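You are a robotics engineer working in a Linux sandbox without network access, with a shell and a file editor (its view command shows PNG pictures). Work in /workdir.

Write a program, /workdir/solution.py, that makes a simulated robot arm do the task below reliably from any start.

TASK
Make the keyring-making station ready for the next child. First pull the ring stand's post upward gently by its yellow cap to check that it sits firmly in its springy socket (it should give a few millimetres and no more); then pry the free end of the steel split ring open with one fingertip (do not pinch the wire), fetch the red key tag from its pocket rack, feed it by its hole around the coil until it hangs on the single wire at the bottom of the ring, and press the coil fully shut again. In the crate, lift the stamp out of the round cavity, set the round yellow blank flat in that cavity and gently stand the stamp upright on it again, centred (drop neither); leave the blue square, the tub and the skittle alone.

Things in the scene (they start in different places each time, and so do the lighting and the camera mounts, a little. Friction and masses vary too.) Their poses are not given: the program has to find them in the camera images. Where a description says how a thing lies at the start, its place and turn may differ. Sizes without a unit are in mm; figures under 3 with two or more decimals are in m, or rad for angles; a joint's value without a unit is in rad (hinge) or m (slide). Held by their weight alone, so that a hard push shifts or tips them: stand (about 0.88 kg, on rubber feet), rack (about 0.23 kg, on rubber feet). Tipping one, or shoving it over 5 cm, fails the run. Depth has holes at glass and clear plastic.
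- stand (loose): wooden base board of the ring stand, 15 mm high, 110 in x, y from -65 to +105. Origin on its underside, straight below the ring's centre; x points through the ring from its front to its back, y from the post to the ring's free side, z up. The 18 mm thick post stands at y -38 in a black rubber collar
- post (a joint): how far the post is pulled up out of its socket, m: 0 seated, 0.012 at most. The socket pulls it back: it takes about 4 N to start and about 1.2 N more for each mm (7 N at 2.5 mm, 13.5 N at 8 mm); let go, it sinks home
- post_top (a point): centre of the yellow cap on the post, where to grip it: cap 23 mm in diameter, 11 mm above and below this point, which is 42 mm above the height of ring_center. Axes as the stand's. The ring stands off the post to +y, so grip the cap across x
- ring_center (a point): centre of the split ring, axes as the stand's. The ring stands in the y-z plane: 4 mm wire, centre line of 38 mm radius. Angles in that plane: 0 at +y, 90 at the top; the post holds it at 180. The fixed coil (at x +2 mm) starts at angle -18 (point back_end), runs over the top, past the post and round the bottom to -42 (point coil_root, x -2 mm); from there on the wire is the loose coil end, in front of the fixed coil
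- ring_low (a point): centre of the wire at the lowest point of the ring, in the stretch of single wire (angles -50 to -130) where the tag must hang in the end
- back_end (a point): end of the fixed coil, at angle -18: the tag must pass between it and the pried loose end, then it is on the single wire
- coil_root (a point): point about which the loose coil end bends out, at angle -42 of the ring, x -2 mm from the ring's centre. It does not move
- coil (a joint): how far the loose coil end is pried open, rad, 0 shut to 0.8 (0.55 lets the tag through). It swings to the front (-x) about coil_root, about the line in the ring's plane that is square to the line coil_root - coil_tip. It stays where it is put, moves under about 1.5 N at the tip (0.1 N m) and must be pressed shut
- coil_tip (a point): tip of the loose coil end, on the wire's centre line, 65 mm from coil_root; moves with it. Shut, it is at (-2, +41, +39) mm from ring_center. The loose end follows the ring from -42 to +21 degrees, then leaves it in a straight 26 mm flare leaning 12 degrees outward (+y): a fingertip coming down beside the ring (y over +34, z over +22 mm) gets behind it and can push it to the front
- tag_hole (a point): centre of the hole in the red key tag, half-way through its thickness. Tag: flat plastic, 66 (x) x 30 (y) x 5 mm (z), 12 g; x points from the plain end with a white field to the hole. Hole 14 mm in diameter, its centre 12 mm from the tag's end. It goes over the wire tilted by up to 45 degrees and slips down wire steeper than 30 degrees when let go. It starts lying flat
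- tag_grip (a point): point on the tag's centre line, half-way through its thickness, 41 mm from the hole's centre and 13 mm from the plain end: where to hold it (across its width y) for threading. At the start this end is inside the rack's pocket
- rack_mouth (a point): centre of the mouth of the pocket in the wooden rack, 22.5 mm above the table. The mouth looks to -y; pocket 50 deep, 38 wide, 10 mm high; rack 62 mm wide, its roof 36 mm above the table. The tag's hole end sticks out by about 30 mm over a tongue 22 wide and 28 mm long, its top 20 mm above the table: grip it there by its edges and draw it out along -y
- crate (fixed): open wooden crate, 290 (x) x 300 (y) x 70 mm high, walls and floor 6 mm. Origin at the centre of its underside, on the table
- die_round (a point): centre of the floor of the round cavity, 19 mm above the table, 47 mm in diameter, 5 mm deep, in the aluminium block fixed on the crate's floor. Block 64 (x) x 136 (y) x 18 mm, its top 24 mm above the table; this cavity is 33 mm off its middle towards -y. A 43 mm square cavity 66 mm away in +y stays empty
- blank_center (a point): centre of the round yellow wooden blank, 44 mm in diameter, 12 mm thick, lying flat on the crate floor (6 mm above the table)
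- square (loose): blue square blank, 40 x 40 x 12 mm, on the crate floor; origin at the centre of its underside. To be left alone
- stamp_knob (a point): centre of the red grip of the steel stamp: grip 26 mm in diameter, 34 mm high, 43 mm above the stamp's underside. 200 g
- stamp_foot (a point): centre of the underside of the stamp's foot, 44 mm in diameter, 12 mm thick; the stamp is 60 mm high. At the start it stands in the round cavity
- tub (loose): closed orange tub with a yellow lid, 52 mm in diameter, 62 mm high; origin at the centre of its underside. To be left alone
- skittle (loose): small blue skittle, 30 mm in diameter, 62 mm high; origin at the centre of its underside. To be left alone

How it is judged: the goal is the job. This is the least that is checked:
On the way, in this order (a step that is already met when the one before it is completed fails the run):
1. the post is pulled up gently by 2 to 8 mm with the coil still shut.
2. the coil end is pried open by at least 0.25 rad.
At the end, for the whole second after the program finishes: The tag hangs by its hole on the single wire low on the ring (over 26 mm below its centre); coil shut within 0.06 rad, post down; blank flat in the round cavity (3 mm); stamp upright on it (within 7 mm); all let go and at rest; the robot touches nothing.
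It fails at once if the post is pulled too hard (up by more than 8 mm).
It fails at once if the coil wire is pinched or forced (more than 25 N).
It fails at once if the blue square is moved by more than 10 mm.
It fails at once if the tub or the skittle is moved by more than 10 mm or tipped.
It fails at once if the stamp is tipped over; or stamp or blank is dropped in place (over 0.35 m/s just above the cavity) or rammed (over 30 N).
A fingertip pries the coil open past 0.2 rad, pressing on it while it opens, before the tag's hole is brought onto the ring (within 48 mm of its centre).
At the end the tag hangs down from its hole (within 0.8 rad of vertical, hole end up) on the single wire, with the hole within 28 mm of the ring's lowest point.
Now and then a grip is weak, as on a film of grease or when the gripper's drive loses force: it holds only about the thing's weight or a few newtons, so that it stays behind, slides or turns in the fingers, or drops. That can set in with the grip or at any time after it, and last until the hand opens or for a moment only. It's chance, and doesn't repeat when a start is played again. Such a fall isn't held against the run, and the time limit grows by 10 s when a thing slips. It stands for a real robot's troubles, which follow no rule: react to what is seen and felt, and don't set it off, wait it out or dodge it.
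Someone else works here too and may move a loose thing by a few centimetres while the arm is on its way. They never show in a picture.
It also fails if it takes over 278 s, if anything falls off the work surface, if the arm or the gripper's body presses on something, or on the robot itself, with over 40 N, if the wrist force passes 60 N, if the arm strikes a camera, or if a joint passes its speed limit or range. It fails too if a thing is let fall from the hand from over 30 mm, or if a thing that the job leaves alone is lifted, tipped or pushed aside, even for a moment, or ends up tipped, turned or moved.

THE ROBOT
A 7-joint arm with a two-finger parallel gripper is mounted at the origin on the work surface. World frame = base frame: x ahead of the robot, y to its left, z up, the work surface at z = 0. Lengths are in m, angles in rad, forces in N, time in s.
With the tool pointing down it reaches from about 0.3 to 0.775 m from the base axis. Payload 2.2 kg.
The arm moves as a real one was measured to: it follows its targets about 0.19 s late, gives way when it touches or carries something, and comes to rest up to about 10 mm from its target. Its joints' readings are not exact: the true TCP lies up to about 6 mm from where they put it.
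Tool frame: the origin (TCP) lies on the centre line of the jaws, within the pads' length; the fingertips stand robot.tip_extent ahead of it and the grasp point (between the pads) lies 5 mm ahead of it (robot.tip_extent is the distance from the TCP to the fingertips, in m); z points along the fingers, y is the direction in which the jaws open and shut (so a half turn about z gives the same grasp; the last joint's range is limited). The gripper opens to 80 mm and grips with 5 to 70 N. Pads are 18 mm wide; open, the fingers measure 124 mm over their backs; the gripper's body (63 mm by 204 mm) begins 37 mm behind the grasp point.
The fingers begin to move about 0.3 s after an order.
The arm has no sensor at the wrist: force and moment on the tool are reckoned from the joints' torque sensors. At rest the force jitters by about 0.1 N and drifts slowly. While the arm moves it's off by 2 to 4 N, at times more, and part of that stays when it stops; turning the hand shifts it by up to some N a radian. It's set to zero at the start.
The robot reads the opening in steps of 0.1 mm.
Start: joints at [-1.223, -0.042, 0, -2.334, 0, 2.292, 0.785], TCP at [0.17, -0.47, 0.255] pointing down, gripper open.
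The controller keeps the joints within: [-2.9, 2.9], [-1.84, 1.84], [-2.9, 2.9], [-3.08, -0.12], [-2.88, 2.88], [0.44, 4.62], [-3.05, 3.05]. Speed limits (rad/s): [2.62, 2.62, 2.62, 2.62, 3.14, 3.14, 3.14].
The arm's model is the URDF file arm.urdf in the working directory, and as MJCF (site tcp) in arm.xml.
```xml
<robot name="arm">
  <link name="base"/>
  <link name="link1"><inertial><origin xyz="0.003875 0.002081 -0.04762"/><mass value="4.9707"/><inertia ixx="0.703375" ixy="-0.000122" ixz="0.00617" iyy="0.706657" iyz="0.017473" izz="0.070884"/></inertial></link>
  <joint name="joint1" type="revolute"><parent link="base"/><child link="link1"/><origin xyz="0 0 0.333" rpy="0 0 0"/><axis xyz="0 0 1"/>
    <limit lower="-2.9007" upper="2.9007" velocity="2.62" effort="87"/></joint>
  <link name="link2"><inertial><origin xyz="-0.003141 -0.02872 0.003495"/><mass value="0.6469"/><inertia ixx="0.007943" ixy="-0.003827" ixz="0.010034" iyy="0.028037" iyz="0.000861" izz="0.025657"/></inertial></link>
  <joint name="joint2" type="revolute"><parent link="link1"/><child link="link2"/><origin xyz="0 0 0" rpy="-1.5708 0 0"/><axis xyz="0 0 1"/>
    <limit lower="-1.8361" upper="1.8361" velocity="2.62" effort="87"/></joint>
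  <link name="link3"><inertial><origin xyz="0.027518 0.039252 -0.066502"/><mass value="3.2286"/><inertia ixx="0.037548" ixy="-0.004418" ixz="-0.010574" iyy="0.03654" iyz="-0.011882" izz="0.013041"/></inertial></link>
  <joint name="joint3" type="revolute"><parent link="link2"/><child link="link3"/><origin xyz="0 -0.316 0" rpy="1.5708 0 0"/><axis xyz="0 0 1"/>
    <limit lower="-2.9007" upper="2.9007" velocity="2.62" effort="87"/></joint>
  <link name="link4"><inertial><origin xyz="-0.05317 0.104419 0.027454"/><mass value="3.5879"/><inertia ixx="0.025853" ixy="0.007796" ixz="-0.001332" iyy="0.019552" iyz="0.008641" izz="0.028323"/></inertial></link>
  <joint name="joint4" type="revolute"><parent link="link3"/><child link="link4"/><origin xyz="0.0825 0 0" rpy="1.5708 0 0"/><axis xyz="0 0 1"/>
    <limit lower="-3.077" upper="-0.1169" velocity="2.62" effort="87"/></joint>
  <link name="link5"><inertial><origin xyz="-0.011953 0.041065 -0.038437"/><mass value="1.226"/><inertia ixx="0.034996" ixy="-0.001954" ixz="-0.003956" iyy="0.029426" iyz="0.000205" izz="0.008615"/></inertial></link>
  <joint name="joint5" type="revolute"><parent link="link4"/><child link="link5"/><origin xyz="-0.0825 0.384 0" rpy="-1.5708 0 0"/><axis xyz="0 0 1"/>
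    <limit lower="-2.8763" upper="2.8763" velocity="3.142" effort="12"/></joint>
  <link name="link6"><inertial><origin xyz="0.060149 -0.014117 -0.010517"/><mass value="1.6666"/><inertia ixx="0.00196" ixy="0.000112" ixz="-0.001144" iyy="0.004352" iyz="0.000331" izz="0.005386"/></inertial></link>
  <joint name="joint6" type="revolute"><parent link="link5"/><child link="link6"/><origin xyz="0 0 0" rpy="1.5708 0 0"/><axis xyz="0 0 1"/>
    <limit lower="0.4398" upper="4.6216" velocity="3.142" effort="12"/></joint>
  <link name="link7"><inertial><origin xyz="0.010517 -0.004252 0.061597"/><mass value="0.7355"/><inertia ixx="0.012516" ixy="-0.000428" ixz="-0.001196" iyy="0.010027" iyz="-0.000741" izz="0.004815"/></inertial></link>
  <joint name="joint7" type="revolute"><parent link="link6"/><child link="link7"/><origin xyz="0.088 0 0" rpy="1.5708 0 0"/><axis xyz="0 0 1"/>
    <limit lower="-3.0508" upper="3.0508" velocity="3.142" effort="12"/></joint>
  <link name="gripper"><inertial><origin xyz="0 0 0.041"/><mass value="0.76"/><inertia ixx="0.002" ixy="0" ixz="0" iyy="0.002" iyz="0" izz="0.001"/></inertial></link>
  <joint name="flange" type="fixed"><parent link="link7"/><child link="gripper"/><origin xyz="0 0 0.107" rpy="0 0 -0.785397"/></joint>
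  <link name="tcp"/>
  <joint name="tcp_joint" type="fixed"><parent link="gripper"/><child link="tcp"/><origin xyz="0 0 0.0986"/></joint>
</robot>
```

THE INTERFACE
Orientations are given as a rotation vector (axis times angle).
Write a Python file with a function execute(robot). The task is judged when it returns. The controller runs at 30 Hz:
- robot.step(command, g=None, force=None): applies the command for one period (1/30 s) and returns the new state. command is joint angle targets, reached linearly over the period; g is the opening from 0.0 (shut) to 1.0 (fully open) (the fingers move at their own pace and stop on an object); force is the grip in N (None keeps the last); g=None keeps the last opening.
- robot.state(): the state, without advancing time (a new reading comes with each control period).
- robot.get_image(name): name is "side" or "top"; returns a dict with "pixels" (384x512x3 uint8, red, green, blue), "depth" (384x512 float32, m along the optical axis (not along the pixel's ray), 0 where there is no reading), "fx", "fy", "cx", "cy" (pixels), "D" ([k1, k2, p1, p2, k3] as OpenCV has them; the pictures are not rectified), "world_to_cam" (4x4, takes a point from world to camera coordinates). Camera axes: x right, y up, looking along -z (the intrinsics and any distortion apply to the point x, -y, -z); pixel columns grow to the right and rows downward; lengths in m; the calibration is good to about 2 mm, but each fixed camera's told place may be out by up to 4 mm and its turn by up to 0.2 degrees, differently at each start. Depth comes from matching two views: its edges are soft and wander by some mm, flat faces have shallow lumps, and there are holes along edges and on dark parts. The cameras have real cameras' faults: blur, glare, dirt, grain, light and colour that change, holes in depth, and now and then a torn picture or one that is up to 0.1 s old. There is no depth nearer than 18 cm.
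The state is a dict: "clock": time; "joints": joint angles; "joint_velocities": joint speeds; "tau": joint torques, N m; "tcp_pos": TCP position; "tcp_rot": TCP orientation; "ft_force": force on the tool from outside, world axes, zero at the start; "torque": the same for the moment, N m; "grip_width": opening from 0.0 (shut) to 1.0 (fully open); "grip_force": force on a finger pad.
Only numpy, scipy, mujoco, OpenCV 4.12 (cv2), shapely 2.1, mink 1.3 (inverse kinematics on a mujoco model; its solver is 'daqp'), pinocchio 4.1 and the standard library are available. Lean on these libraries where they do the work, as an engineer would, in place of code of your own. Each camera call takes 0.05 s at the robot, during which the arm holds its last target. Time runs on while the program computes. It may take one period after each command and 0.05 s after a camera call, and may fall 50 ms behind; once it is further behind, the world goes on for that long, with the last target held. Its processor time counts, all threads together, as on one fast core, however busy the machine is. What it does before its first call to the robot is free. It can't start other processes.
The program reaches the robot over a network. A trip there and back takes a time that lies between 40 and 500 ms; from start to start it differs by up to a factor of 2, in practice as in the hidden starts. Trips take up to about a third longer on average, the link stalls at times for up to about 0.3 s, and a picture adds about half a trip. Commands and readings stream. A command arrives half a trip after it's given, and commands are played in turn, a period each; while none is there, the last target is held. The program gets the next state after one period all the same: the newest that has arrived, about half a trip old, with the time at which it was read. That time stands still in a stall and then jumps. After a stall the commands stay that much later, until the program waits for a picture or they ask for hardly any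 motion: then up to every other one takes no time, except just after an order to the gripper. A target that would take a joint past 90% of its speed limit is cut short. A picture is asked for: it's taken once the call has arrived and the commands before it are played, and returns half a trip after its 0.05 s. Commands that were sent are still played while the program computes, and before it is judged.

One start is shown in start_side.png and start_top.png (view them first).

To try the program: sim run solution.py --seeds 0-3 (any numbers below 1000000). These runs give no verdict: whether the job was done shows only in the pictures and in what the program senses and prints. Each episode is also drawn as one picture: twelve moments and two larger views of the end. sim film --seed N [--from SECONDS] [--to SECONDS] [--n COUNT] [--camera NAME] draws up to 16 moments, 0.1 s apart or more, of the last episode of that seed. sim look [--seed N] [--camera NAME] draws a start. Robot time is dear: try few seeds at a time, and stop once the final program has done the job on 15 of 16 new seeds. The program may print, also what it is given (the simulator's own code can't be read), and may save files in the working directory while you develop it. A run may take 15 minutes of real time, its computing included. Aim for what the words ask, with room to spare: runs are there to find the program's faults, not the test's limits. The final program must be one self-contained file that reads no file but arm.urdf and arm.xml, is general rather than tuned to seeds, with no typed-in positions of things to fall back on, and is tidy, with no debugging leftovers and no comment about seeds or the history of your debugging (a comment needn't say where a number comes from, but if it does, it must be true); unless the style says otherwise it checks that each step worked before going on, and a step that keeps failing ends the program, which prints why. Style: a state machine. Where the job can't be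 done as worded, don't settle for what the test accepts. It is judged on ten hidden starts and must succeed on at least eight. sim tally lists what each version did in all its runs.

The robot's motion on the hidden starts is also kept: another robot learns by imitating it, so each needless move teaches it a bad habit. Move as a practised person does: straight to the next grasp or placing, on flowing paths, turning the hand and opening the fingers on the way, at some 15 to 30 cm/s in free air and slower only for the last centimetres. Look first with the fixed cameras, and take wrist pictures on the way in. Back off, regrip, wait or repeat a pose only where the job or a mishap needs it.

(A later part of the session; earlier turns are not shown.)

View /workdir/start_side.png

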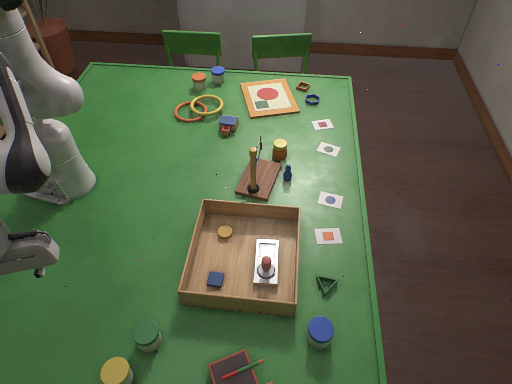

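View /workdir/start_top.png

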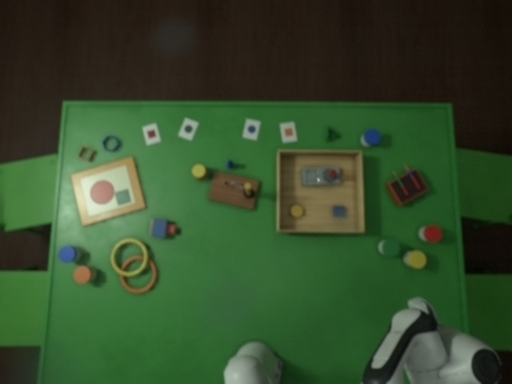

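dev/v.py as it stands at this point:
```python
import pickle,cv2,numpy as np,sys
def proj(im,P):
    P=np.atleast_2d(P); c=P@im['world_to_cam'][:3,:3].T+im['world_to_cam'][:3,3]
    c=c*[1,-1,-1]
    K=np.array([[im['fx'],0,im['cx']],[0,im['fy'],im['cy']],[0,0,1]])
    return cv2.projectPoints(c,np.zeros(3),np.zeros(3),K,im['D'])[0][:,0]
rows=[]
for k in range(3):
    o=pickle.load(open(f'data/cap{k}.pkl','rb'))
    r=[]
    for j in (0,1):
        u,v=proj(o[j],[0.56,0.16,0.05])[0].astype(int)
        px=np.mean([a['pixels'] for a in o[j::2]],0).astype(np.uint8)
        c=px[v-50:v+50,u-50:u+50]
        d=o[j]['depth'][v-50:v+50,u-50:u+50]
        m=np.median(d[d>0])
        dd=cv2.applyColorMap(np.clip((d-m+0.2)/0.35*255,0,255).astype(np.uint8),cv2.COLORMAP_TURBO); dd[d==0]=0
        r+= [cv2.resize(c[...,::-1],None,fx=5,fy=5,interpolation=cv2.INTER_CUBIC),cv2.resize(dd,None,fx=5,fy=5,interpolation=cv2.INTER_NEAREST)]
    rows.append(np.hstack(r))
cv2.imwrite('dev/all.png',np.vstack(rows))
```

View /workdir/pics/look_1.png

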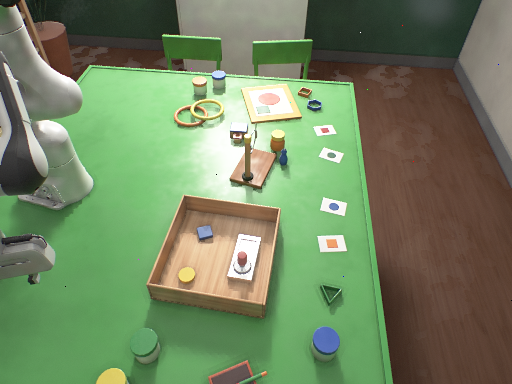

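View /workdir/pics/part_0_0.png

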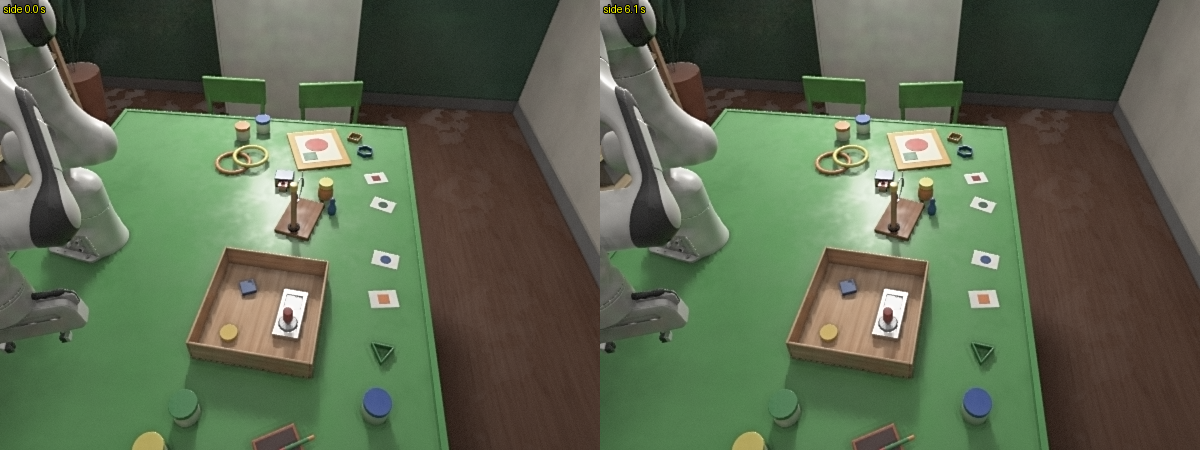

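```bash
cd /workdir; cat > dev/u.py <<'E'
import pickle,cv2,numpy as np,sys
def Kof(im): return np.array([[im['fx'],0,im['cx']],[0,im['fy'],im['cy']],[0,0,1]])
def proj(im,P):
    P=np.atleast_2d(np.asarray(P,float)); c=P@im['world_to_cam'][:3,:3].T+im['world_to_cam'][:3,3]
    c=c*[1,-1,-1]
    return cv2.projectPoints(c,np.zeros(3),np.zeros(3),Kof(im),im['D'])[0][:,0]
def cloud(im,d=None):
    d=im['depth'] if d is None else d
    v,u=np.mgrid[:384,:512]
    n=cv2.undistortPoints(np.stack([u,v],-1).reshape(-1,1,2).astype(np.float64),Kof(im),im['D']).reshape(384,512,2)
    c=np.dstack([n[...,0],-n[...,1],-np.ones((384,512))])*d[...,None]
    T=np.linalg.inv(im['world_to_cam'])
    P=c@T[:3,:3].T+T[:3,3]; P[d==0]=np.nan
    return P
def zoom(im,P,r=50,f=5,px=None):
    u,v=proj(im,P)[0].round().astype(int)
    px=im['pixels'] if px is None else px
    c=cv2.getRectSubPix(px,(2*r,2*r),(u-.5,v-.5))
    return cv2.resize(c[...,::-1],None,fx=f,fy=f,interpolation=cv2.INTER_CUBIC)
E
cat > dev/v.py <<'E'
import sys; sys.path.insert(0,'dev')
from u import *
rows=[]
for k in range(6):
    o=pickle.load(open(f'data/cap{k}.pkl','rb'))
    r=[]
    for j in (0,1):
        D=np.array([a['depth'] for a in o[j::2]]); D[D==0]=np.nan
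        d=np.nan_to_num(np.nanmean(D,0))
        P=cloud(o[j],d); P1=cloud(o[j])
        m=(abs(P[...,2])<0.012)&(P[...,0]>0.2)&(P[...,0]<0.8)&(abs(P[...,1])<0.5)
        A=np.c_[P[m][:,:2]-[.55,0],np.ones(m.sum())]; c=np.linalg.lstsq(A,P[m][:,2],rcond=None)[0]
        print(k,j,np.linalg.inv(o[j]['world_to_cam'])[:3,3].round(3),'plane',(c*1000).round(1),'res',(1000*np.std(P[m][:,2]-A@c)).round(2),'temporal',1000*np.nanmedian(np.nanstd(D,0)[m]))
        if k<3:
          for Q in (P1,P):
            dd=cv2.applyColorMap(np.nan_to_num(np.clip((Q[...,2]+.01)/0.04*255,0,255)).astype(np.uint8),cv2.COLORMAP_TURBO)
            r.append(dd)
    if r: rows.append(np.hstack(r))
cv2.imwrite('dev/all.png',np.vstack(rows))
E
python dev/v.py 2>/dev/null; pip list 2>/dev/null
```

View /workdir/dev/all.png

```text
0 0 [ 0.671 -0.798  0.921] plane [-2.7  1.8  4.4] res 2.74 temporal 2.2462504
0 1 [0.425 0.01  1.254] plane [1.7 0.3 2.5] res 3.06 temporal 2.3321476
1 0 [ 0.666 -0.78   0.957] plane [ 7.4  1.6 -0.2] res 3.63 temporal 2.363423
1 1 [0.42  0.038 1.28 ] plane [ 6.3 -0.4  3. ] res 3.1 temporal 2.402115
2 0 [ 0.686 -0.81   0.95 ] plane [0.1 2.9 2.6] res 3.16 temporal 2.3798585
2 1 [0.411 0.007 1.281] plane [ 1.7 -0.6 -2.3] res 4.13 temporal 2.4426074
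3 0 [ 0.671 -0.783  0.935] plane [-1.   1.5 -1.8] res 3.82 temporal 2.3039665
3 1 [0.41  0.02  1.276] plane [ 2.4  2.5 -6.7] res 5.01 temporal 2.4681506
4 0 [ 0.651 -0.776  0.921] plane [ 4.8 -2.5 -3.8] res 4.28 temporal 2.287623
4 1 [0.433 0.021 1.281] plane [ 2.9 -3.1  3.7] res 2.95 temporal 2.4061306
5 0 [ 0.655 -0.786  0.94 ] plane [0.3 2.7 2.8] res 3.06 temporal 2.2405498
5 1 [0.419 0.032 1.268] plane [0.2 1.3 1.1] res 3.38 temporal 2.3774064
```

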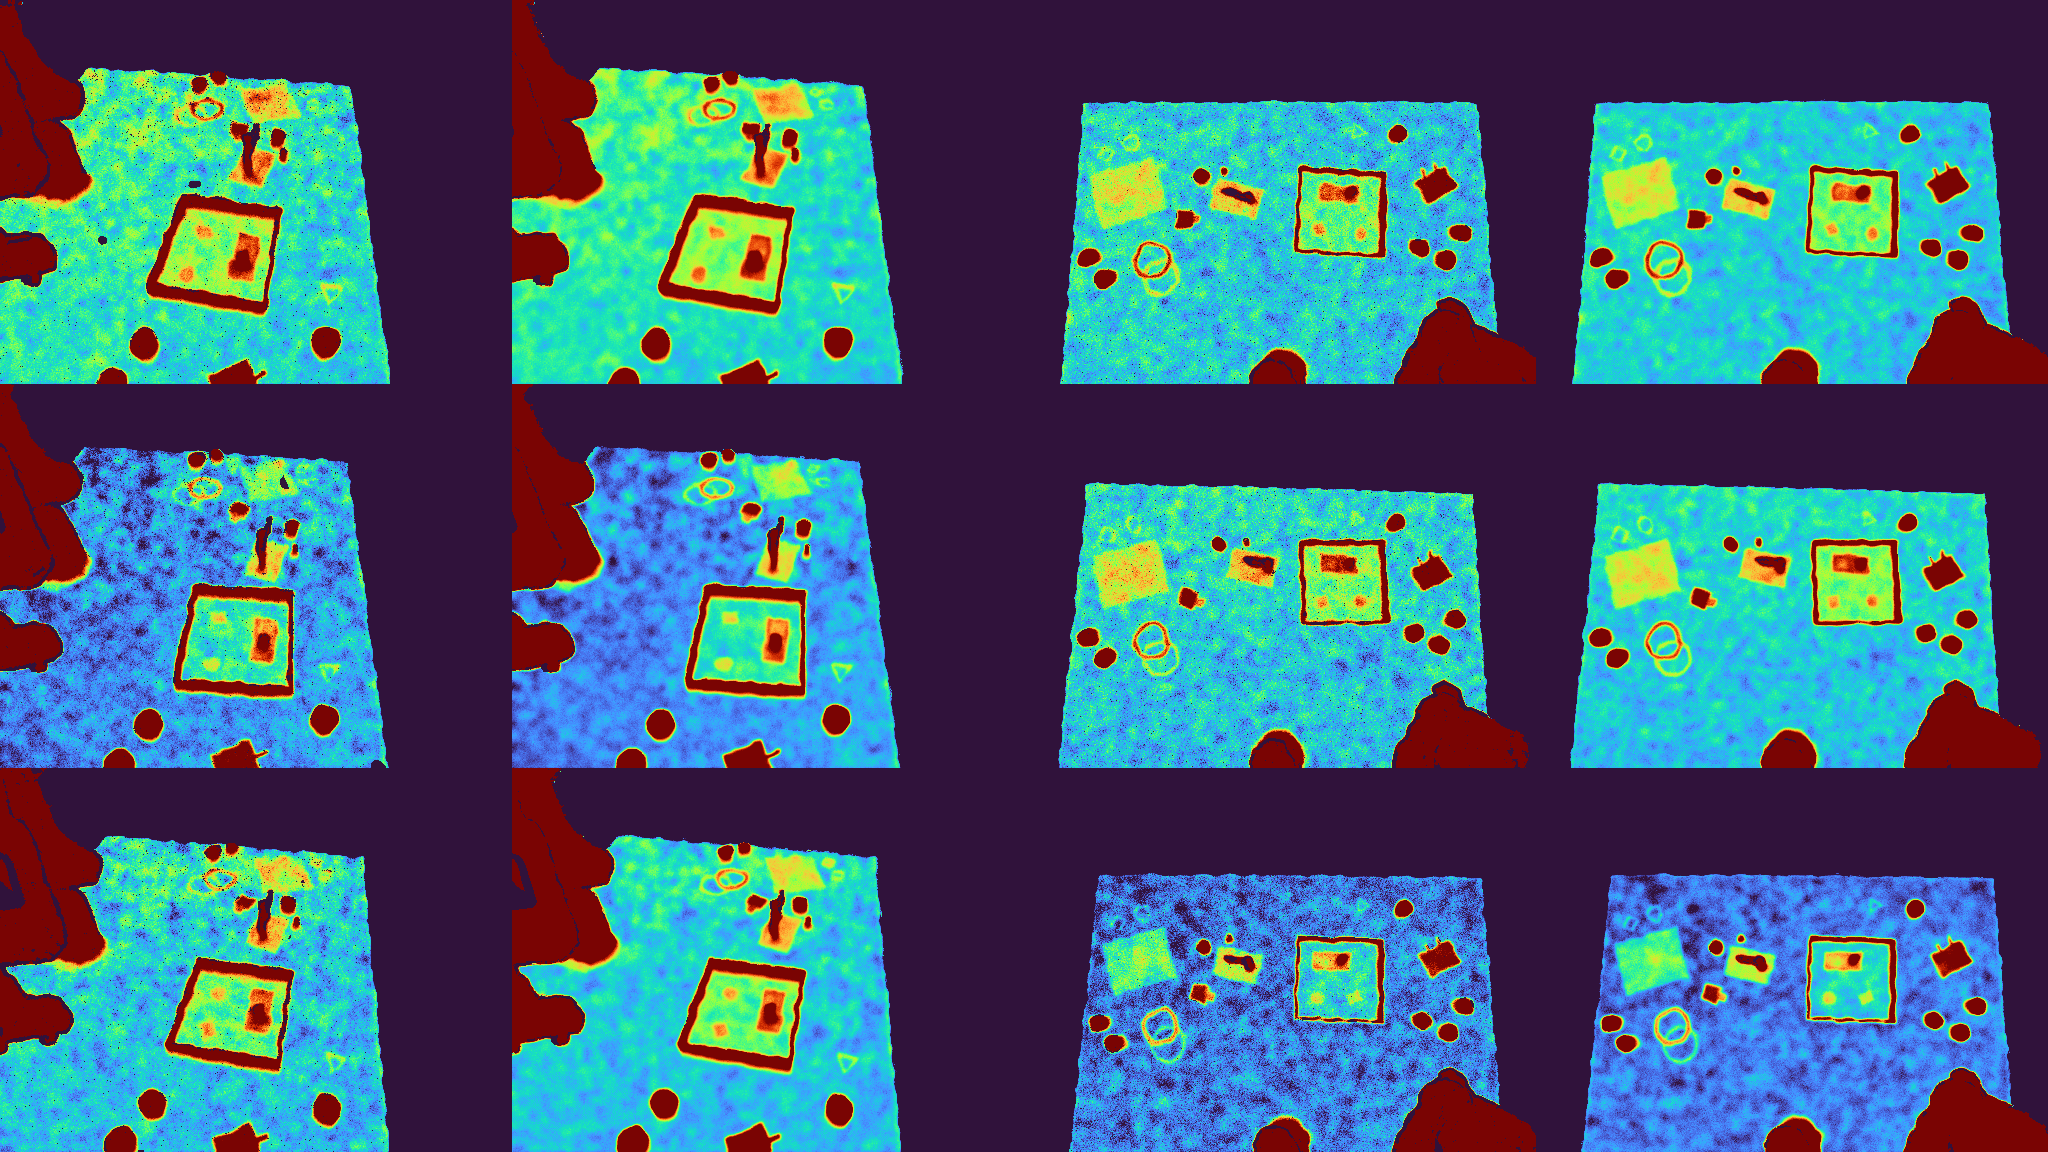

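```bash
cd /workdir; cat > dev/v.py <<'E'
import sys; sys.path.insert(0,'dev')
from u import *
rows=[]
for k in range(6):
    o=pickle.load(open(f'data/cap{k}.pkl','rb'))
    r=[zoom(o[0],[.55,-.19,.02],75,3.4),zoom(o[1],[.55,-.19,.02],75,3.4)]
    rows.append(np.hstack(r))
cv2.imwrite('dev/all.png',np.vstack([np.hstack(rows[i:i+2]) for i in (0,2,4)]))
rows=[]
for k in range(6):
    o=pickle.load(open(f'data/cap{k}.pkl','rb'))
    r=[zoom(o[0],[.52,.2,.06],50,5),zoom(o[1],[.52,.2,.06],50,5)]
    rows.append(np.hstack(r))
cv2.imwrite('dev/all2.png',np.vstack([np.hstack(rows[i:i+2]) for i in (0,2,4)]))
E
python dev/v.py
```

View /workdir/dev/all.png

View /workdir/dev/all2.png

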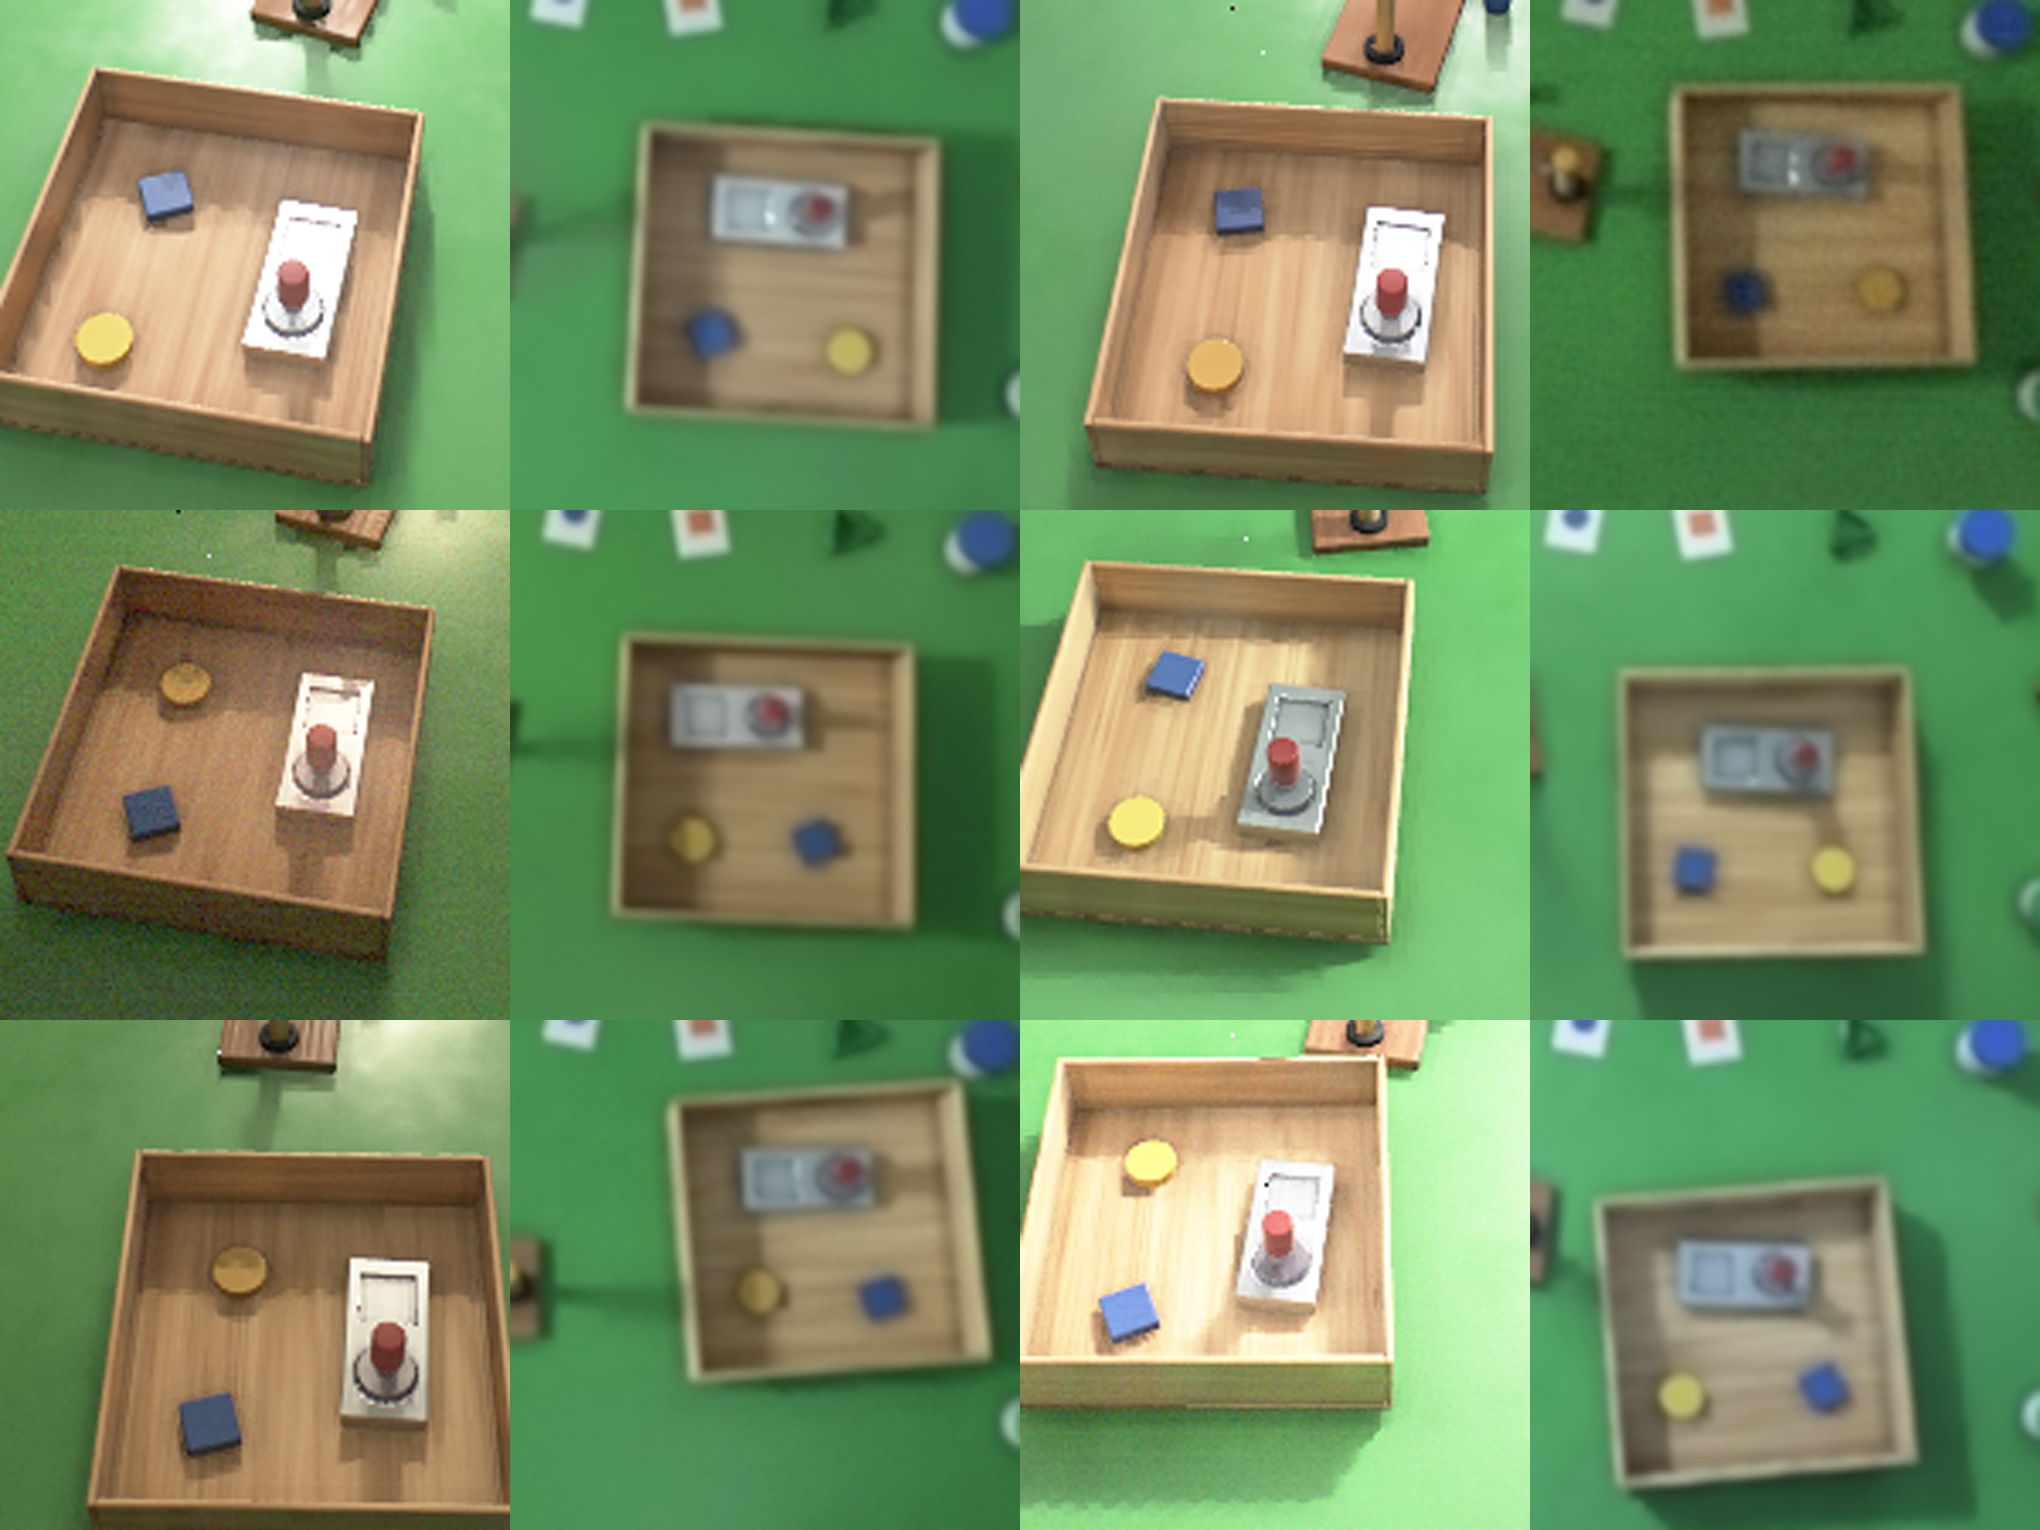

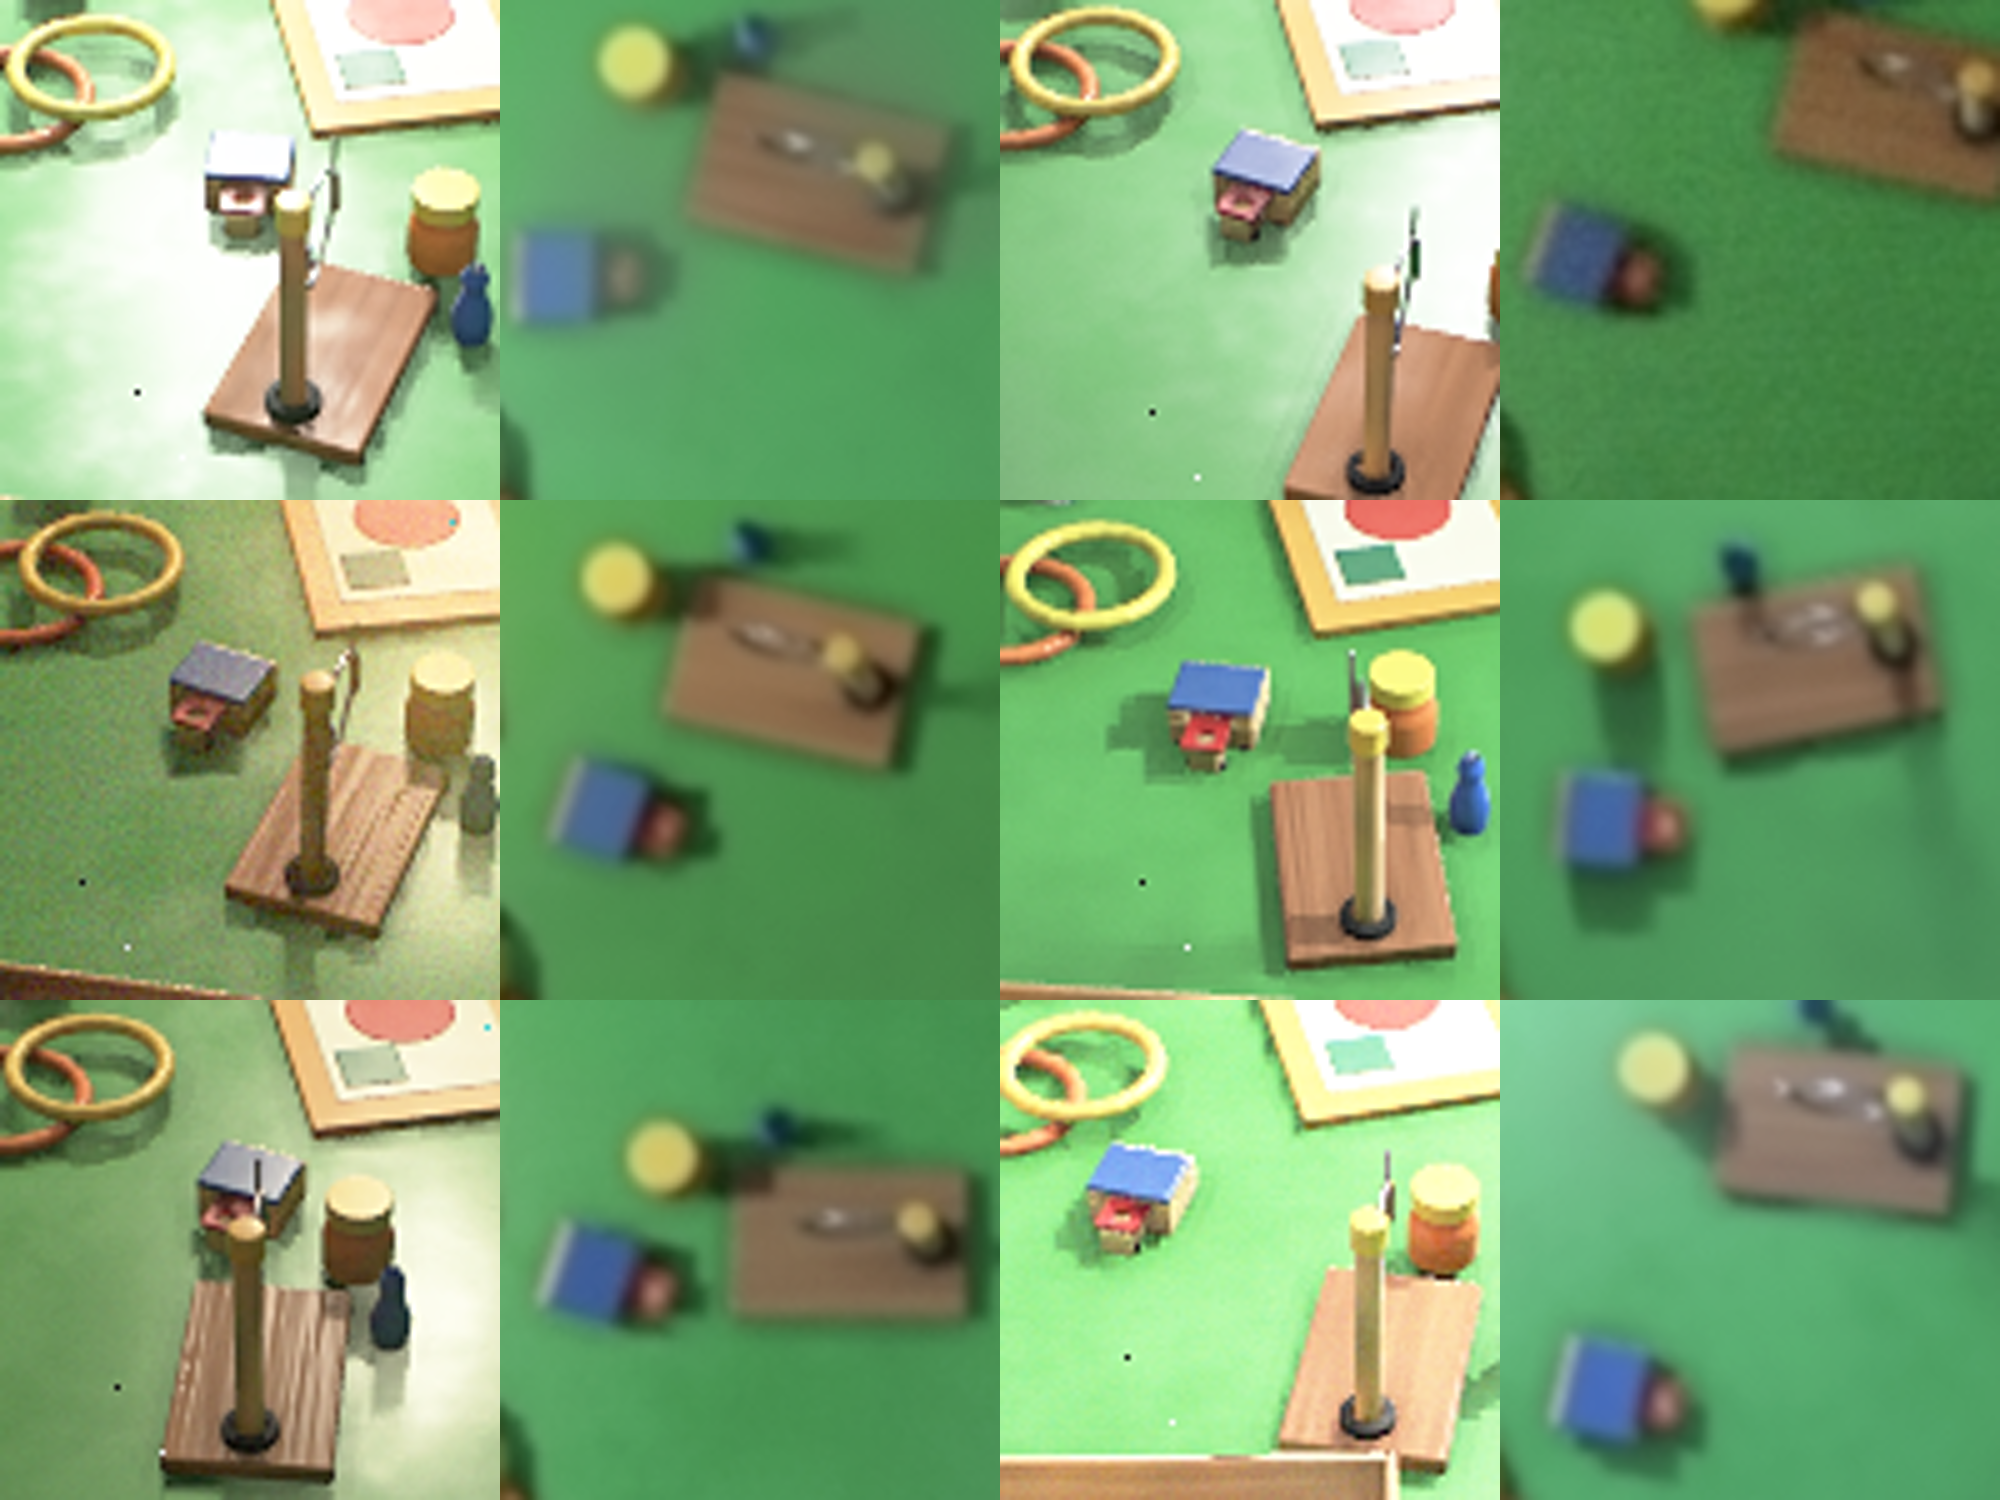

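```bash
cd /workdir; cat > dev/v.py <<'E'
import sys; sys.path.insert(0,'dev')
from u import *
def ortho(im,z,x0,x1,y0,y1,s=0.001,px=None):
    xs=np.arange(x1,x0,-s); ys=np.arange(y1,y0,-s)
    X,Y=np.meshgrid(xs,ys,indexing='ij')
    uv=proj(im,np.c_[X.ravel(),Y.ravel(),np.full(X.size,z)]).reshape(*X.shape,2).astype(np.float32)
    o=cv2.remap(im['pixels'] if px is None else px,uv[...,0],uv[...,1],cv2.INTER_CUBIC)[...,::-1].copy()
    return o
rows=[]
for k in range(6):
    o=pickle.load(open(f'data/cap{k}.pkl','rb'))
    rows.append(np.hstack([ortho(o[1],z,.35,.8,-.42,0.02) for z in (0.07,0.018)]))
cv2.imwrite('dev/all.png',np.vstack([np.hstack(rows[i:i+2]) for i in (0,2,4)]))
# rough cap height from the side depth
for k in range(6):
    o=pickle.load(open(f'data/cap{k}.pkl','rb'))
    for j in (0,1):
        P=np.concatenate([cloud(a).reshape(-1,3) for a in o[j::2]]); P=P[(P[:,0]>.4)&(P[:,0]<.8)&(P[:,1]>0)&(P[:,1]<.3)&(P[:,2]>.1)]
        t=np.percentile(P[:,2],97); print(k,j,t.round(3),P[P[:,2]>t-.01].mean(0).round(3))
E
python dev/v.py
```

View /workdir/dev/all.png

```text
0 0 0.186 [0.561 0.098 0.183]
0 1 0.185 [0.564 0.104 0.181]
1 0 0.185 [0.617 0.044 0.181]
1 1 0.187 [0.621 0.048 0.183]
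2 0 0.184 [0.57 0.12 0.18]
2 1 0.182 [0.576 0.126 0.178]
3 0 0.183 [0.603 0.094 0.179]
3 1 0.179 [0.599 0.103 0.174]
4 0 0.179 [0.531 0.079 0.175]
4 1 0.186 [0.531 0.077 0.182]
5 0 0.185 [0.604 0.086 0.182]
5 1 0.187 [0.605 0.088 0.183]
```

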